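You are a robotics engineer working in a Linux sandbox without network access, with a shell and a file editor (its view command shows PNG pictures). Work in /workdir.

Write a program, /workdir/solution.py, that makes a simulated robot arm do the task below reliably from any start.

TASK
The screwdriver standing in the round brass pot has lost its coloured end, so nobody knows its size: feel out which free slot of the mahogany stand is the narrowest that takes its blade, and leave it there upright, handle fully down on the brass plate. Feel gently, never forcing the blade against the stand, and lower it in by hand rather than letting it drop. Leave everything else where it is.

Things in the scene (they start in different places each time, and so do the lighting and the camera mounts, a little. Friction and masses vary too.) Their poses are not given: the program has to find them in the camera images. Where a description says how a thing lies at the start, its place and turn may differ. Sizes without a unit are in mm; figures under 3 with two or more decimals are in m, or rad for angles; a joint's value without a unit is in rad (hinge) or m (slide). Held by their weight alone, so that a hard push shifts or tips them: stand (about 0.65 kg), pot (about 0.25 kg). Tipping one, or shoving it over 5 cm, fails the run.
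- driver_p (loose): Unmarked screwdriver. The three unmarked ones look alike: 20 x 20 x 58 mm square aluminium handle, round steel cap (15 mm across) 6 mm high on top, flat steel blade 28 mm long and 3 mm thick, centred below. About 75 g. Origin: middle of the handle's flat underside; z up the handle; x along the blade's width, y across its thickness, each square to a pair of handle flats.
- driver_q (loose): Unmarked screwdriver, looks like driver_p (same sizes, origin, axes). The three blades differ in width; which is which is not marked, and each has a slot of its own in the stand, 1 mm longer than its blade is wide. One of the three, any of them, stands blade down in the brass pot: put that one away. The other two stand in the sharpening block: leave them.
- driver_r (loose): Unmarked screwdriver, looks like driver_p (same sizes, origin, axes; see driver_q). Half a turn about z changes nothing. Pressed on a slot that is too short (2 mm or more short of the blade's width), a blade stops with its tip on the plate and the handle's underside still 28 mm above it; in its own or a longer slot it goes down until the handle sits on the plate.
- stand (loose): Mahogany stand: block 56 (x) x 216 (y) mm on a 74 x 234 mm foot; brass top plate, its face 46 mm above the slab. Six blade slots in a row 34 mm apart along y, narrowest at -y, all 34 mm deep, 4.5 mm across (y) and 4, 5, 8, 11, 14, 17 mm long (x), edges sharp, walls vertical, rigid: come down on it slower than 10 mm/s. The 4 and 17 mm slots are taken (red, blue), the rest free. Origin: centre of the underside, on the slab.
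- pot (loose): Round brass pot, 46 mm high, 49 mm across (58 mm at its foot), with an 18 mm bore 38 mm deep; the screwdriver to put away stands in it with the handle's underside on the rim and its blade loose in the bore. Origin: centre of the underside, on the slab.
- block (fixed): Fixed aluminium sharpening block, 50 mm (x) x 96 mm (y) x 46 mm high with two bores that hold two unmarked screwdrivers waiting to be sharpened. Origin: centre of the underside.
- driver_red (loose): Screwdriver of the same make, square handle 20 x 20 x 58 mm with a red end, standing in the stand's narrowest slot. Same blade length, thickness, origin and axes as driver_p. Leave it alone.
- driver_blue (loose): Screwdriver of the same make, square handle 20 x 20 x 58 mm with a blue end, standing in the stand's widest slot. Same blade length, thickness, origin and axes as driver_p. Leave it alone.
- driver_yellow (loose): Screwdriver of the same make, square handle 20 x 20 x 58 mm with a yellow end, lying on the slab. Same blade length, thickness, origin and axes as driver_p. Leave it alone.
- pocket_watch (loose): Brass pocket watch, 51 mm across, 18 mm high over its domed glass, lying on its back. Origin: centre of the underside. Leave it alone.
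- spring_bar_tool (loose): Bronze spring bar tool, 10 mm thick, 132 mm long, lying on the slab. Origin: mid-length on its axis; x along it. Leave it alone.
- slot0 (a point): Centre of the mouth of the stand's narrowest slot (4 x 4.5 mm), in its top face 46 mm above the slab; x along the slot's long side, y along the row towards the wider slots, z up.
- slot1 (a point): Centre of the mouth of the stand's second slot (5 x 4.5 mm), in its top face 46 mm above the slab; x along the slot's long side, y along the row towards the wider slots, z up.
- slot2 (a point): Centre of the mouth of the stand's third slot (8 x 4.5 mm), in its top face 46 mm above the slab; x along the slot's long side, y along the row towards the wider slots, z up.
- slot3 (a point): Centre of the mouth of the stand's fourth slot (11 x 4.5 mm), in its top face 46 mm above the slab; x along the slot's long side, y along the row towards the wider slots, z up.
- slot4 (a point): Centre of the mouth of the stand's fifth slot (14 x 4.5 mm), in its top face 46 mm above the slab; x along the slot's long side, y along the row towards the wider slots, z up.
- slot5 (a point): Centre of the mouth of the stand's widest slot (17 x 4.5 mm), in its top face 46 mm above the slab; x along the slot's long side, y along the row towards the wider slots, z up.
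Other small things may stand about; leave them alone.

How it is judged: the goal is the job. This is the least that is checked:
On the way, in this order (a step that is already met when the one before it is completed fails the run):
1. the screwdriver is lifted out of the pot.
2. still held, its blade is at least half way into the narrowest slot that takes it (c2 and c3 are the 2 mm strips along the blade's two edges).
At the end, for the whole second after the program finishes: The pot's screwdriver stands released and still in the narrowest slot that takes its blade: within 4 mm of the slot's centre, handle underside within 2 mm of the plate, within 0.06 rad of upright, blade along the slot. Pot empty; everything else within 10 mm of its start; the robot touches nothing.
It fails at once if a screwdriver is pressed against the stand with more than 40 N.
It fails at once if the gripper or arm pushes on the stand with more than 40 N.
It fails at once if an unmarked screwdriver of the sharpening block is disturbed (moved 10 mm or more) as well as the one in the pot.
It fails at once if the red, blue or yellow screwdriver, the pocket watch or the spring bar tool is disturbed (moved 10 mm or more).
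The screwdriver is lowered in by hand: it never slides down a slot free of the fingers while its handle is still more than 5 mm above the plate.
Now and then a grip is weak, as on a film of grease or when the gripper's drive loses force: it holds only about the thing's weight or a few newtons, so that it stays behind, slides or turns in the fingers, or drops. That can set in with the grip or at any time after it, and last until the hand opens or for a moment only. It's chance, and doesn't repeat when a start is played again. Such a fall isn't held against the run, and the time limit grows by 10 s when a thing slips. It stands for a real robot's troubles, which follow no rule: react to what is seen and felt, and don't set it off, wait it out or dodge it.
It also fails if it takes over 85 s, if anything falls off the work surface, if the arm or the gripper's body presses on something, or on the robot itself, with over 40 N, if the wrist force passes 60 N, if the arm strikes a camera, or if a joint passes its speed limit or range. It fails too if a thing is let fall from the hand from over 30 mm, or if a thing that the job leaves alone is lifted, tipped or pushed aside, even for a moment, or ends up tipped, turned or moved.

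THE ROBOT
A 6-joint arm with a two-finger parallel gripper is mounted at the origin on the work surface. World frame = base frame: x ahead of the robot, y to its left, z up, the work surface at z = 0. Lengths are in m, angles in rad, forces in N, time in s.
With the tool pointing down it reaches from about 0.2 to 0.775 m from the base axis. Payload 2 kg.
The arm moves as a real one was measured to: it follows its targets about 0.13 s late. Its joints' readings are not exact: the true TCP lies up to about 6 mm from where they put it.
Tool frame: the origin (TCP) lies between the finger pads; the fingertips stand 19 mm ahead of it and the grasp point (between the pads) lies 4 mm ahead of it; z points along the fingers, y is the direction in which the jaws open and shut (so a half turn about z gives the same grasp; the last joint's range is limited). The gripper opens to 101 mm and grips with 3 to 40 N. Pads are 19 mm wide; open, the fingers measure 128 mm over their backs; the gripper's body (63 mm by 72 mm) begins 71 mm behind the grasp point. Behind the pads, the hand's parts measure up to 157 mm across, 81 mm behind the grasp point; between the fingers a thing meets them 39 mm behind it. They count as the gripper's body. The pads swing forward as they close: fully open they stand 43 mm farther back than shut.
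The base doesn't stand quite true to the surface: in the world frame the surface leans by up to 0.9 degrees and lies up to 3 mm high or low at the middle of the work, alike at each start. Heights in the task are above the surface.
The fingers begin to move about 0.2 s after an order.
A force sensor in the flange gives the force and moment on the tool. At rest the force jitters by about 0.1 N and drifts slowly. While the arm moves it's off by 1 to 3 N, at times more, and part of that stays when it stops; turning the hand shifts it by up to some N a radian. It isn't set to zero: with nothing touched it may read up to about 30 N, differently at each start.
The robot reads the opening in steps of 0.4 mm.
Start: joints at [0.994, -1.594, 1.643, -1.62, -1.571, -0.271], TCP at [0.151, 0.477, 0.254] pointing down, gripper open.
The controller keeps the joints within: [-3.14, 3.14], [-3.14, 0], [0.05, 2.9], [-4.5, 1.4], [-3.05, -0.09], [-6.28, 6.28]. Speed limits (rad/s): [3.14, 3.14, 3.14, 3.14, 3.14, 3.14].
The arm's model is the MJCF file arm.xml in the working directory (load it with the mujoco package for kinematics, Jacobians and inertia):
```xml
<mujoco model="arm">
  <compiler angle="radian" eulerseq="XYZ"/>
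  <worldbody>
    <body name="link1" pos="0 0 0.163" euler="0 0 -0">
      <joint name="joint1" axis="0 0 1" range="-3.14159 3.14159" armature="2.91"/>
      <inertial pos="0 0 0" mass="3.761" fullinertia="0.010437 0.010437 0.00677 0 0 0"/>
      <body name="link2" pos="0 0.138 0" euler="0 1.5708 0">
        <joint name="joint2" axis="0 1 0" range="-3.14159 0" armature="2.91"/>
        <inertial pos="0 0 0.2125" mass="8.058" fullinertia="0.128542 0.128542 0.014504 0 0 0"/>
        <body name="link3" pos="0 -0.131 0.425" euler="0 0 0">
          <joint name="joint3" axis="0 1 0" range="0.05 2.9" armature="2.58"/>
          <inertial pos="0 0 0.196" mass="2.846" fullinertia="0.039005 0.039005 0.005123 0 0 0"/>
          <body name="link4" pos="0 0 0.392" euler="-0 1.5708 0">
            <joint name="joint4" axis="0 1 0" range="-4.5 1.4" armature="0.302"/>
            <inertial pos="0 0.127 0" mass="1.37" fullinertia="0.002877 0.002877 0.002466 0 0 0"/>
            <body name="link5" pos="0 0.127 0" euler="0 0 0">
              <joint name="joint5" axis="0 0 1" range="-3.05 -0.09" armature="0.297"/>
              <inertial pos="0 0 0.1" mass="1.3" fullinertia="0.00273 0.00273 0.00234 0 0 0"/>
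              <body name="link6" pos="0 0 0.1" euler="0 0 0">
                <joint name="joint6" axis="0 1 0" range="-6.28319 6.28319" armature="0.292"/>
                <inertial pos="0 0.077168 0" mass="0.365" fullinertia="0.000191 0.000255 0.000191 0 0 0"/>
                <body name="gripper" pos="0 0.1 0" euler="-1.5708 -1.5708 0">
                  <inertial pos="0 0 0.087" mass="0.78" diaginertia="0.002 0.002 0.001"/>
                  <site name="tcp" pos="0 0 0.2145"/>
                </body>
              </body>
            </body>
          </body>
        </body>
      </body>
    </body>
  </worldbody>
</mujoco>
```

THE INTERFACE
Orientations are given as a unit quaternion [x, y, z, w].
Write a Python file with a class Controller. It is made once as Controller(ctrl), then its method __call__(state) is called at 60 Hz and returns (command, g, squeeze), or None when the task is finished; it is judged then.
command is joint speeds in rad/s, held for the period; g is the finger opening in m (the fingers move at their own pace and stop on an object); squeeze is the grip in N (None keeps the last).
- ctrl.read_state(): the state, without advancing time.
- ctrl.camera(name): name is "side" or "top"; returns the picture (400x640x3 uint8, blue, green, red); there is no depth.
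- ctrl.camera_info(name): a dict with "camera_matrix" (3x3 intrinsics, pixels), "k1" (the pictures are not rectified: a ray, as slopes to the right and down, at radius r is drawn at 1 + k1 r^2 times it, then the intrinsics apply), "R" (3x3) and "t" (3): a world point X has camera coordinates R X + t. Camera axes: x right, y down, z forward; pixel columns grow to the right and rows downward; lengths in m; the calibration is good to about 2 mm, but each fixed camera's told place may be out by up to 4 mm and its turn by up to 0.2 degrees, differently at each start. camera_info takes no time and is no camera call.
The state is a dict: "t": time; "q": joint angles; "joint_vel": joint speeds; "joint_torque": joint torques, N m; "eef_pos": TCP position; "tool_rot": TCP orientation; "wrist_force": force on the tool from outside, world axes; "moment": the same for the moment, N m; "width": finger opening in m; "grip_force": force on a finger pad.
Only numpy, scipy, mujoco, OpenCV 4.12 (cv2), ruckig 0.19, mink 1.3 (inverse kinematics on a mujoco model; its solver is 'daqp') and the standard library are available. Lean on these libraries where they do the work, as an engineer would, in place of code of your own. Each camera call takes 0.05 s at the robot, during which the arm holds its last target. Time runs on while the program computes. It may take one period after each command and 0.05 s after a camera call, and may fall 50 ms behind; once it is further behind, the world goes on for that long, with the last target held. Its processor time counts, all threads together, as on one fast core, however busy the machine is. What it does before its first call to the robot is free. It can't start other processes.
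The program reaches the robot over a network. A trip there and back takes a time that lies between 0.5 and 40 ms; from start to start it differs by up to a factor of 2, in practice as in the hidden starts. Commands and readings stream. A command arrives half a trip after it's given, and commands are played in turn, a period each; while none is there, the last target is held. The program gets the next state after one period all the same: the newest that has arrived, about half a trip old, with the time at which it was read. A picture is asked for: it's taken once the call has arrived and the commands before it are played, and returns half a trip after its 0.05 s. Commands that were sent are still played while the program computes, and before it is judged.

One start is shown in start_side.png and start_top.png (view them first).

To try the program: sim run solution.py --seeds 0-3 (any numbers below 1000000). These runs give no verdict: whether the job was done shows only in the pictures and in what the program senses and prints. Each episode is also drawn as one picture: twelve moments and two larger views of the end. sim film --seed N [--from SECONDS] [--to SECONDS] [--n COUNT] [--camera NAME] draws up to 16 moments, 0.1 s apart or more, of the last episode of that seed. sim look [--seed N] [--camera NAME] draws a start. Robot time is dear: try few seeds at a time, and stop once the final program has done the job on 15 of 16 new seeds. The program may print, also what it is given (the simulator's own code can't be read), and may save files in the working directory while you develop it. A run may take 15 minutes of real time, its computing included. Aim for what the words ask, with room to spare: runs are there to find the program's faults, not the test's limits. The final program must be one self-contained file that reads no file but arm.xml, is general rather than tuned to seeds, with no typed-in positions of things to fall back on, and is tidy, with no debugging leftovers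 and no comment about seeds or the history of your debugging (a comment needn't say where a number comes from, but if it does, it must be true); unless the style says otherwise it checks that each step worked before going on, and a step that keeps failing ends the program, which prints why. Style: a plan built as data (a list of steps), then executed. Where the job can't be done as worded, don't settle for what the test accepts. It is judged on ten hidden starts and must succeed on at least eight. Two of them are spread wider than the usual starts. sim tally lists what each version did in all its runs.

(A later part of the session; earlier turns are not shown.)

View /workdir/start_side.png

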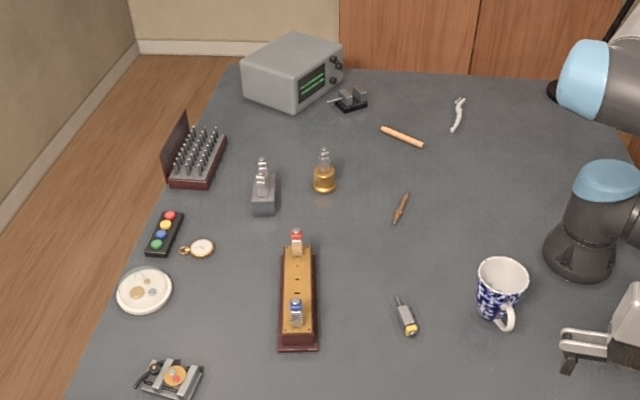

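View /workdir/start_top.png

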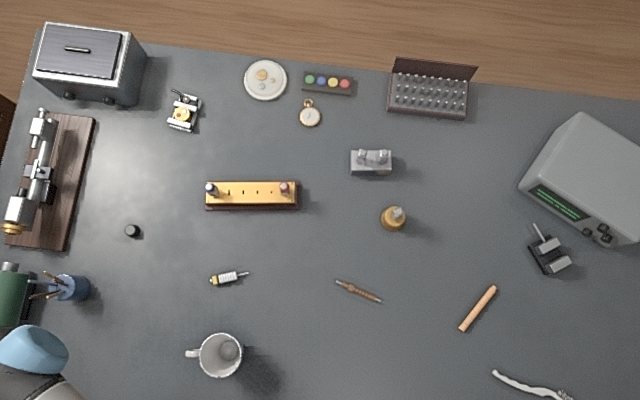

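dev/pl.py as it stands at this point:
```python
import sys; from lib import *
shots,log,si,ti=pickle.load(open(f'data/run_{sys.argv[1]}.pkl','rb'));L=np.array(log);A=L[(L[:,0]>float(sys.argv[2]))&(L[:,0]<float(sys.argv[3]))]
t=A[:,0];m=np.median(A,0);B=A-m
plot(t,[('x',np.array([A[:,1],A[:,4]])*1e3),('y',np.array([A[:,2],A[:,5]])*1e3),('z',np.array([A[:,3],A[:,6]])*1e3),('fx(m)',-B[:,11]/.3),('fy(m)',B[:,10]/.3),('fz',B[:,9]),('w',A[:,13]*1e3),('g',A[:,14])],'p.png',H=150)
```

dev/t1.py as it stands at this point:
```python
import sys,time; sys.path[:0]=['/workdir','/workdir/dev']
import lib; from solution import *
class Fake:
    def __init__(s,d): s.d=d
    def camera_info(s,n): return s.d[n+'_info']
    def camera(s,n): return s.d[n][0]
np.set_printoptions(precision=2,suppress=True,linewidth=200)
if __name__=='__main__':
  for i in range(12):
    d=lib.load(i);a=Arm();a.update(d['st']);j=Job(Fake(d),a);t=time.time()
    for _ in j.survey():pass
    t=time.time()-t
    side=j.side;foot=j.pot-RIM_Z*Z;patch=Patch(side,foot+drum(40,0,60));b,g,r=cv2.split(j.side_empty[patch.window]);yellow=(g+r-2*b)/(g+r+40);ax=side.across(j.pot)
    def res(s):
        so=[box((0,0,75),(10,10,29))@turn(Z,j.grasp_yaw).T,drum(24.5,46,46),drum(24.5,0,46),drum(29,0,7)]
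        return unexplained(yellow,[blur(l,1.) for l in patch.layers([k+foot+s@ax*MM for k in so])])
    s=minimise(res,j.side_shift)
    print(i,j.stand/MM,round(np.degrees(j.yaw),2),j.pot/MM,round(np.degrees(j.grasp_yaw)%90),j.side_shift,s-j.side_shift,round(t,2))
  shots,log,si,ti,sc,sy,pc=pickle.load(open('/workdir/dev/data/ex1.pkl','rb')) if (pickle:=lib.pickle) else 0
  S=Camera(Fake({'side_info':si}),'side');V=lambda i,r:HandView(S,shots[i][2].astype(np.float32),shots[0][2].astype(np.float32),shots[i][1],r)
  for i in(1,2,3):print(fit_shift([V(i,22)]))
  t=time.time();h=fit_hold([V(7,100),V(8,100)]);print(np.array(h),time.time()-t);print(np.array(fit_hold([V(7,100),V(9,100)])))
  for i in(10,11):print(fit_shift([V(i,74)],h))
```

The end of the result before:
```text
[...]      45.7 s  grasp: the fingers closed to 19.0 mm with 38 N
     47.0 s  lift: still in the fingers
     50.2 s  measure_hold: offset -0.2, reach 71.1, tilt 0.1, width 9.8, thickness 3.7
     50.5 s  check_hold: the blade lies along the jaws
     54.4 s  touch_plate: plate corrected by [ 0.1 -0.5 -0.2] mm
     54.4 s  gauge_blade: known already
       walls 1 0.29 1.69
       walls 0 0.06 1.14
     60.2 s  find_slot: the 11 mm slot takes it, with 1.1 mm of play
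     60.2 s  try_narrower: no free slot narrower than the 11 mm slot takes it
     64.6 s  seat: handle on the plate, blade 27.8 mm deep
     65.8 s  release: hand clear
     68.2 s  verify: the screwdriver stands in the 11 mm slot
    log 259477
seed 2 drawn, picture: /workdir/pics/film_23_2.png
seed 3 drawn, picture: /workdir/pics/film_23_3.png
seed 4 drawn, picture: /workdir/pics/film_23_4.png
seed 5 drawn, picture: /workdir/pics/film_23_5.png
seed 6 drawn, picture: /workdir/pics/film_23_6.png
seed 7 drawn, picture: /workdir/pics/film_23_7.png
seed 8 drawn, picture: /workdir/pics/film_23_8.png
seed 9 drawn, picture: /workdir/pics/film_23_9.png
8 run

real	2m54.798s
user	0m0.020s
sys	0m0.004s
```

```bash
cd /workdir/dev; python pl.py 259477 29 36; cp p.png p1.png; python pl.py 327375 3.5 25;  cp p.png p2.png; python pl.py 886207 4 15; cp p.png p3.png; python - <<'E'
import pickle,numpy as np
np.set_printoptions(precision=3,suppress=True,linewidth=200)
for k,a,b in((327375,19.2,20.8),(678550,4.3,5.9),(558932,4.9,6.0)):
    L=np.array(pickle.load(open(f'data/run_{k}.pkl','rb'))[1]);A=L[(L[:,0]>a)&(L[:,0]<b)][::3]
    print(k);print(np.c_[A[:,0],A[:,13]*1e3,A[:,14],A[:,9]-A[0,9]].T)
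E
```

View /workdir/dev/p1.png

View /workdir/dev/p3.png

```text
327375
[[19.217 19.267 19.317 19.367 19.417 19.467 19.517 19.567 19.617 19.667 19.717 19.767 19.817 19.867 19.917 19.967 20.017 20.067 20.117 20.167 20.217 20.267 20.317 20.367 20.417 20.467 20.517 20.567
  20.617 20.667 20.717 20.767]
 [40.014 40.014 40.014 40.014 40.014 40.014 36.153 29.835 23.517 22.113 22.113 22.113 19.656 19.656 19.656 19.656 19.656 19.656 19.656 19.656 19.656 19.656 19.656 19.656 23.868 29.835 36.504 40.014
  40.014 40.014 40.014 40.014]
 [ 0.     0.     0.     0.     0.     0.     0.     0.     0.041  9.084  9.084  9.085  8.021 12.407 12.378 12.379 12.378 12.378 12.378 12.378 12.378 12.378 12.378 12.378  0.     0.     0.     0.
   0.     0.     0.     0.   ]
 [ 0.     0.47   0.492  0.238  0.46   0.398  0.3    0.002  0.562  1.614  1.952  1.864  0.78   0.985  1.055  1.18   1.06   0.949  1.036  1.397  1.027  0.946  0.867  1.27   0.154  0.438  0.529  0.524
   0.19   0.442  0.499  0.166]]
678550
[[ 4.308  4.358  4.408  4.458  4.508  4.558  4.608  4.658  4.708  4.758  4.808  4.858  4.908  4.958  5.008  5.058  5.108  5.158  5.208  5.258  5.308  5.358  5.408  5.458  5.508  5.558  5.608  5.658
   5.708  5.758  5.808  5.858]
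 [40.014 40.014 40.014 40.014 40.014 40.014 35.1   28.782 22.464 19.656 19.656 19.656 19.656 19.656 19.656 19.656 19.656 19.656 19.656 19.656 19.656 19.656 19.656 19.656 24.921 30.888 37.557 40.014
  40.014 40.014 40.014 40.014]
 [ 0.     0.     0.     0.     0.     0.     0.     0.     0.038 12.169 12.169 12.17  12.132 12.186 12.186 12.187 12.187 12.187 12.187 12.187 12.187 12.187 12.188 12.188  0.     0.     0.     0.
   0.     0.     0.     0.   ]
 [ 0.    -0.38   0.065  0.118  0.019 -0.083 -0.269 -0.515  0.146  1.108  1.159  1.36   0.629  0.883  0.541  0.676  0.617  0.798  0.501  0.975  0.736  0.695  0.939  0.865 -0.018  0.092  0.019 -0.075
  -0.108  0.021  0.185 -0.096]]
558932
[[ 4.917  4.967  5.017  5.067  5.117  5.167  5.217  5.267  5.317  5.367  5.417  5.467  5.517  5.567  5.617  5.667  5.717  5.767  5.817  5.867  5.917  5.967]
 [40.014 40.014 40.014 40.014 37.908 31.941 25.623 22.464 22.464 22.464 22.464 21.411 21.411 21.411 21.411 21.411 21.411 21.411 21.411 21.411 21.411 21.411]
 [ 0.     0.     0.     0.     0.     0.     0.091  9.738  9.744  9.744  9.744 34.988 35.004 35.004 35.004 35.005 35.005 35.005 35.005 35.005 34.97  34.816]
 [ 0.     0.209  0.343  0.241  0.093 -0.134  0.085  1.355  1.406  1.657  1.395  3.249  3.35   3.084  3.364  3.184  3.291  3.338  3.168  3.07   1.843 -1.164]]
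```

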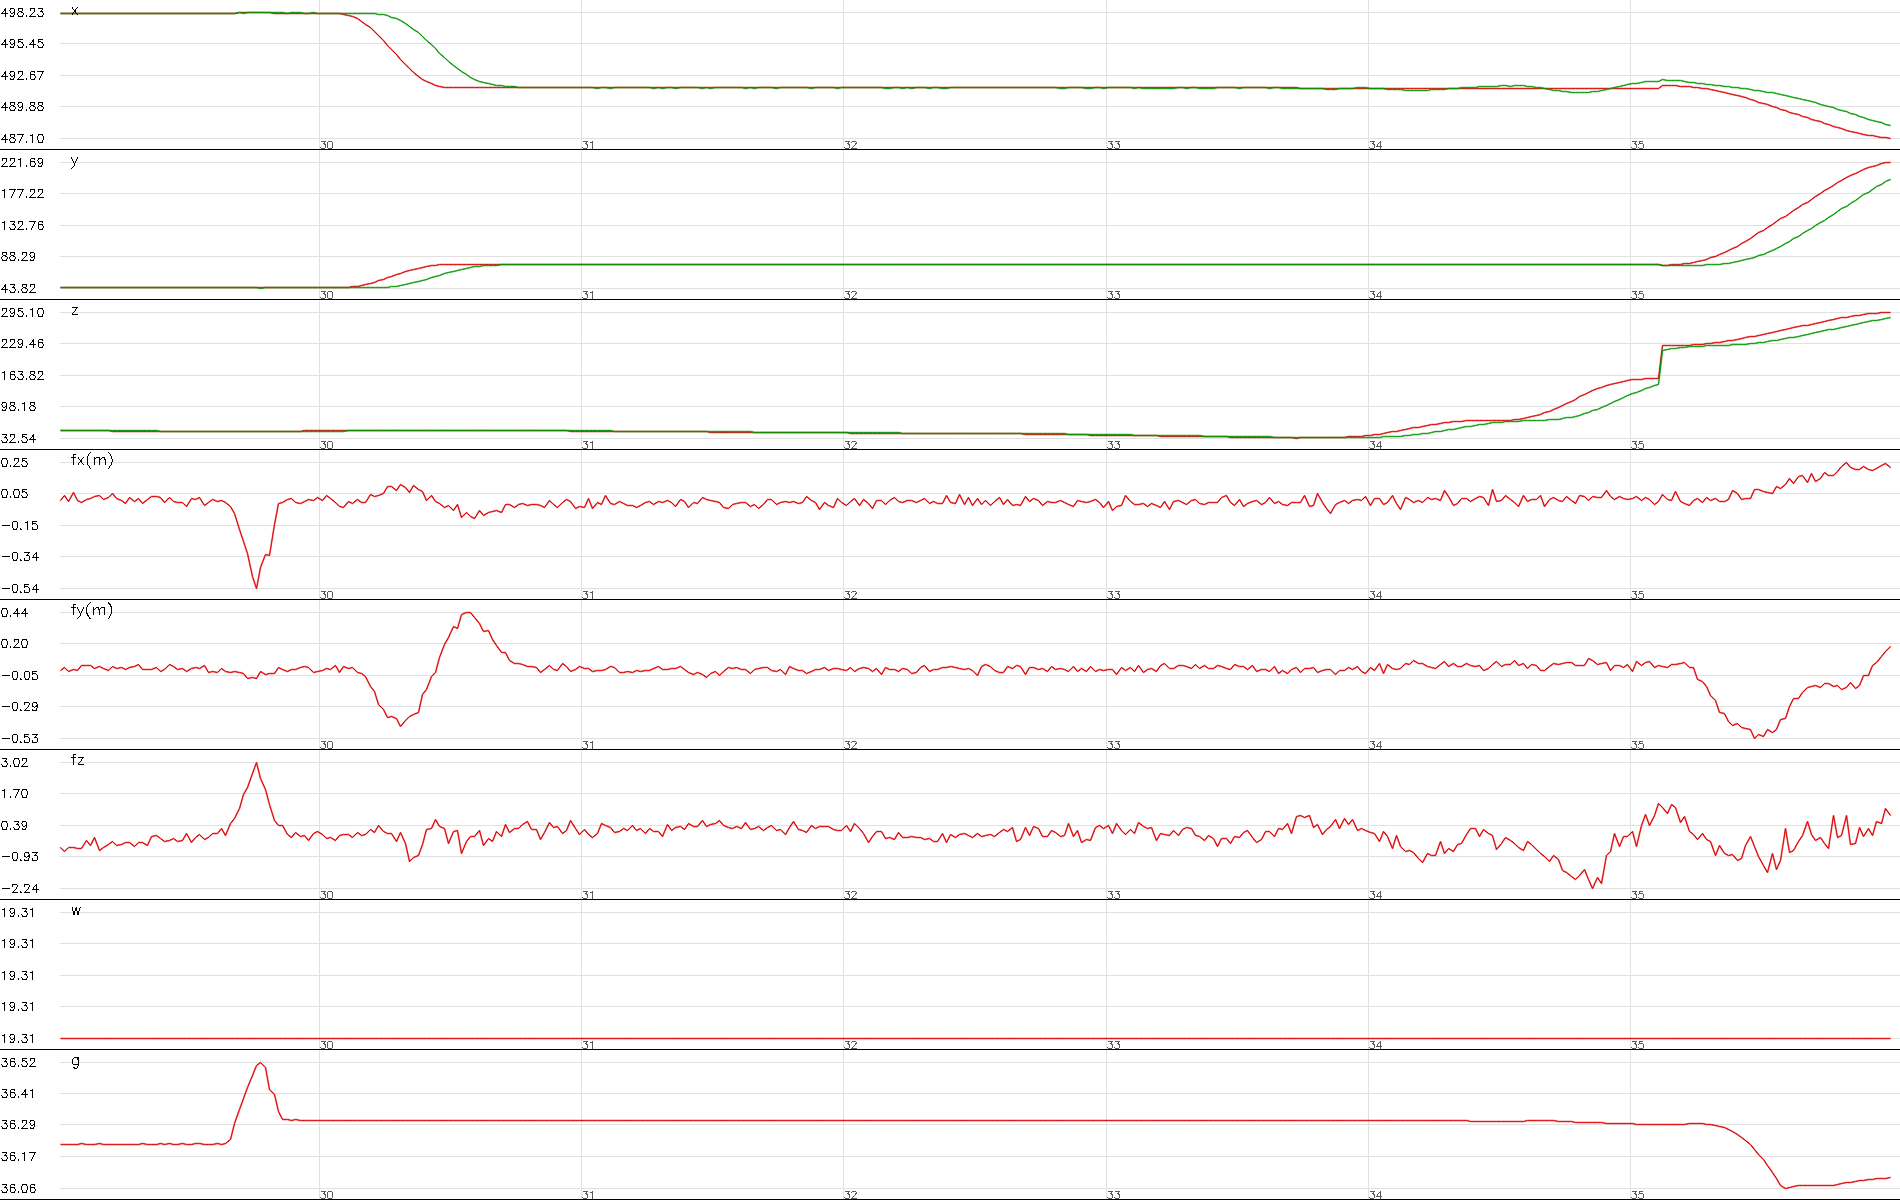

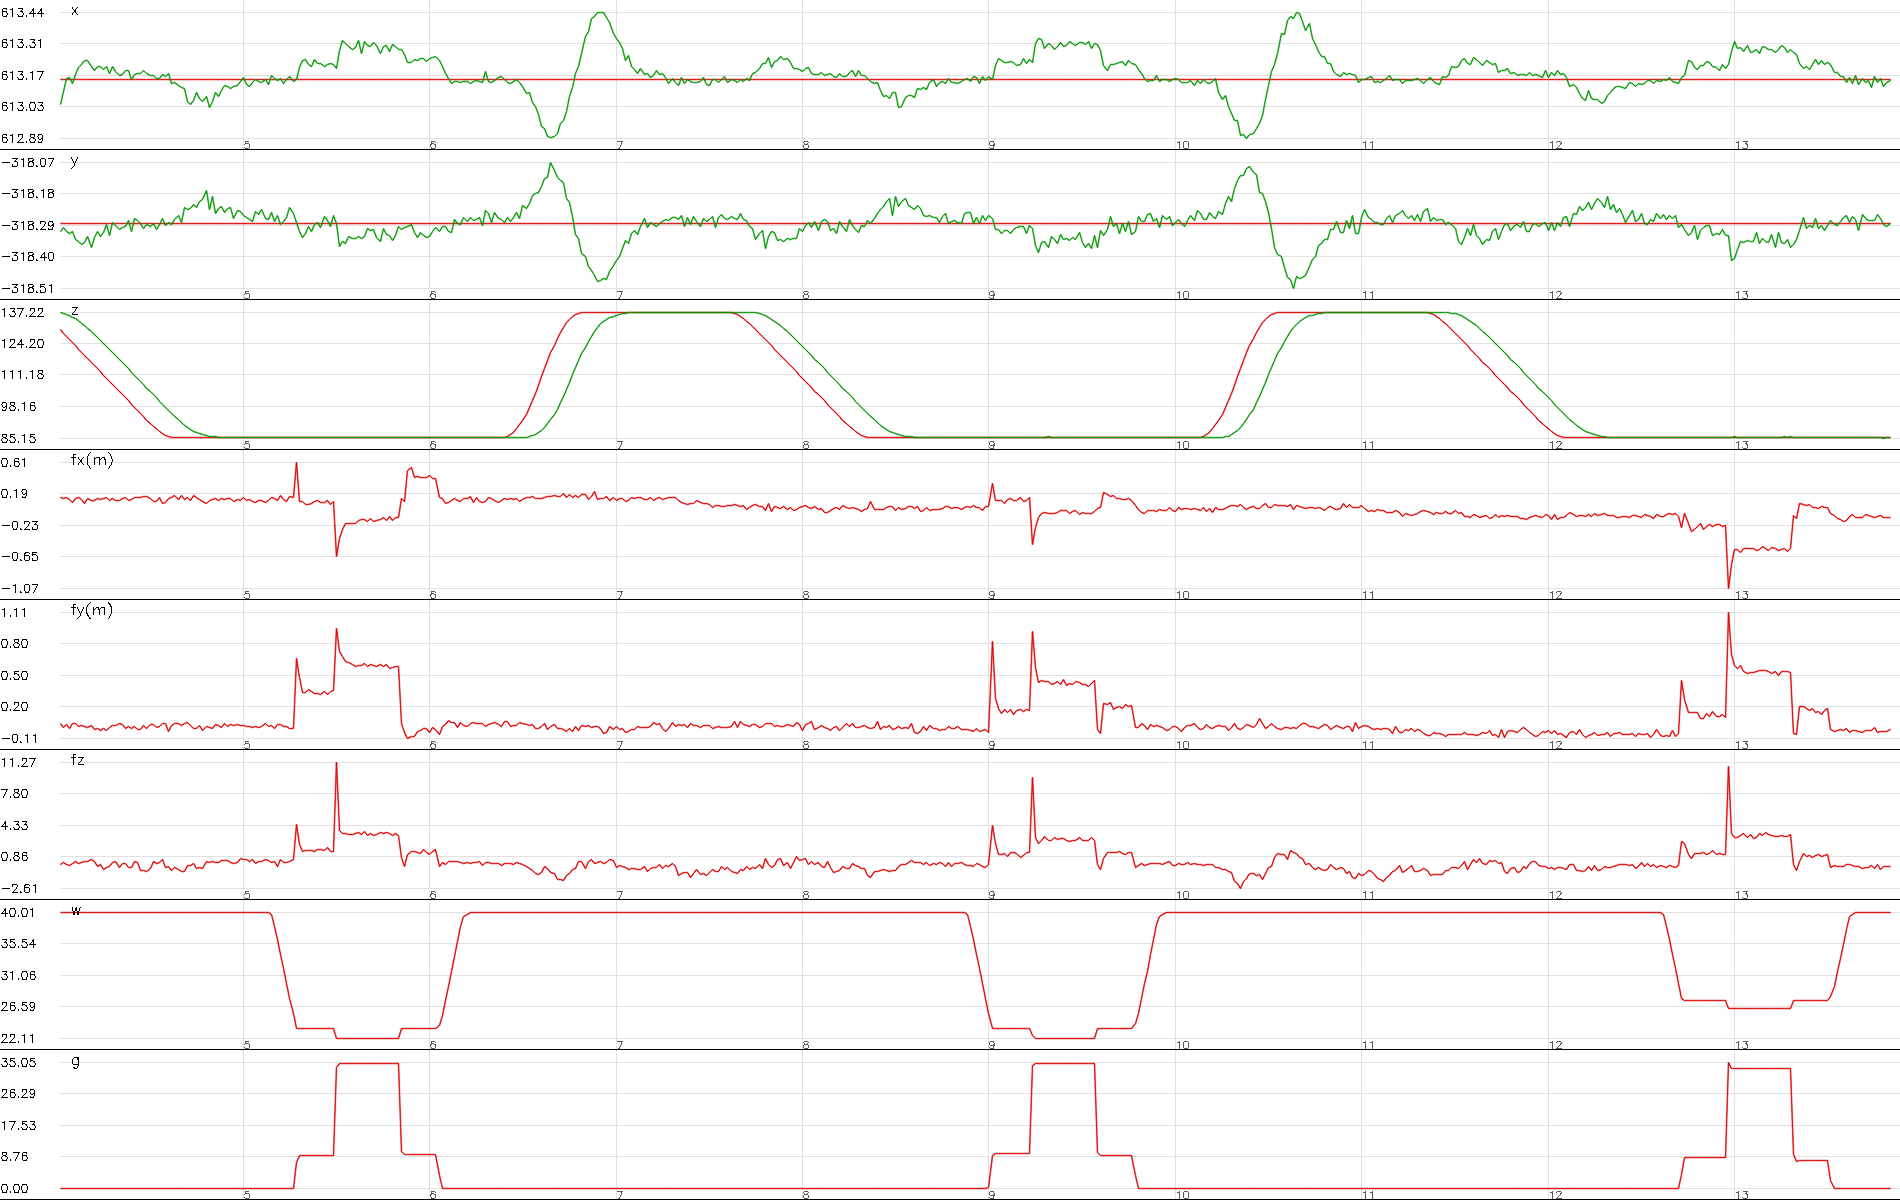

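```bash
cd /workdir/dev; cat > t2.py <<'E'
from t1 import *
import glob,pickle
truth={0:46,1:35,2:6,3:46,4:86,5:30,6:69,7:30,8:39,9:82}
J=[]
for i in range(12):
    d=lib.load(i);a=Arm();a.update(d['st']);j=Job(Fake(d),a)
    for _ in j.survey():pass
    J.append(j)
def est(j,cuts,sig,mode,r=10,top=104):
    im=j.top_empty;foot=j.pot-RIM_Z*Z;patch=Patch(j.top,foot+drum(40,0,104));b,g,rr=cv2.split(im[patch.window])
    ch={'y':[(g+rr-2*b)/(g+rr+40)],'b':[b],'yb':[(g+rr-2*b)/(g+rr+40)*200,b]}[mode]
    pot=[drum(24.5,46,46),drum(24.5,0,46),drum(29,0,7)]
    def res(s,yaw):
        h=[box((0,0,(top+z)/2),(r,r,(top-z)/2))@turn(Z,yaw).T for z in cuts]
        L=patch.layers([k+foot+np.append(s,0)*MM for k in h+pot])
        return np.concatenate([unexplained(c,[blur(l,sig) for l in L]) for c in ch])
    s=minimise(lambda x:res(x,0),np.zeros(2));yaws=np.radians(np.arange(0,90,7.5))
    m=np.array([(res(s,y)**2).sum() for y in yaws]);return np.degrees(np.angle(-m@np.exp(4j*yaws))/4)%90
for cuts,sig,mode,r,top in [((104,46),1,'y',10,104),((104,85,65,46),1,'y',10,104),((104,85,65,46),1,'y',9,104),((104,85,65,46),.6,'b',10,104),((104,85,65,46),.6,'b',9,104),((104,85,65,46),.8,'yb',9.3,104),((104,75,46),.8,'yb',9.3,104),((104,46),.6,'b',9.3,104)]:
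    e=[est(j,cuts,sig,mode,r,top) for j in J];d=np.array([(e[i]-truth[i]+45)%90-45 for i in truth]);print(cuts,sig,mode,r,d.round(),d.std().round(1),np.round(e[10:]))
for f in glob.glob('data/run_*'):
    L=np.array(pickle.load(open(f,'rb'))[1]);g=L[:,14];k=np.where((g[:-1]>30)&(g[1:]<30))[0];print(f,L[k,0])
E
OMP_NUM_THREADS=1 python t2.py
```

```text
Traceback (most recent call last):
  File "/workdir/dev/t2.py", line 6, in <module>
    d=lib.load(i);a=Arm();a.update(d['st']);j=Job(Fake(d),a)
                    ~~~^^
  File "/workdir/solution.py", line 395, in __init__
    model = mujoco.MjModel.from_xml_path("arm.xml")
ValueError: ParseXML: Error opening file 'arm.xml'
```

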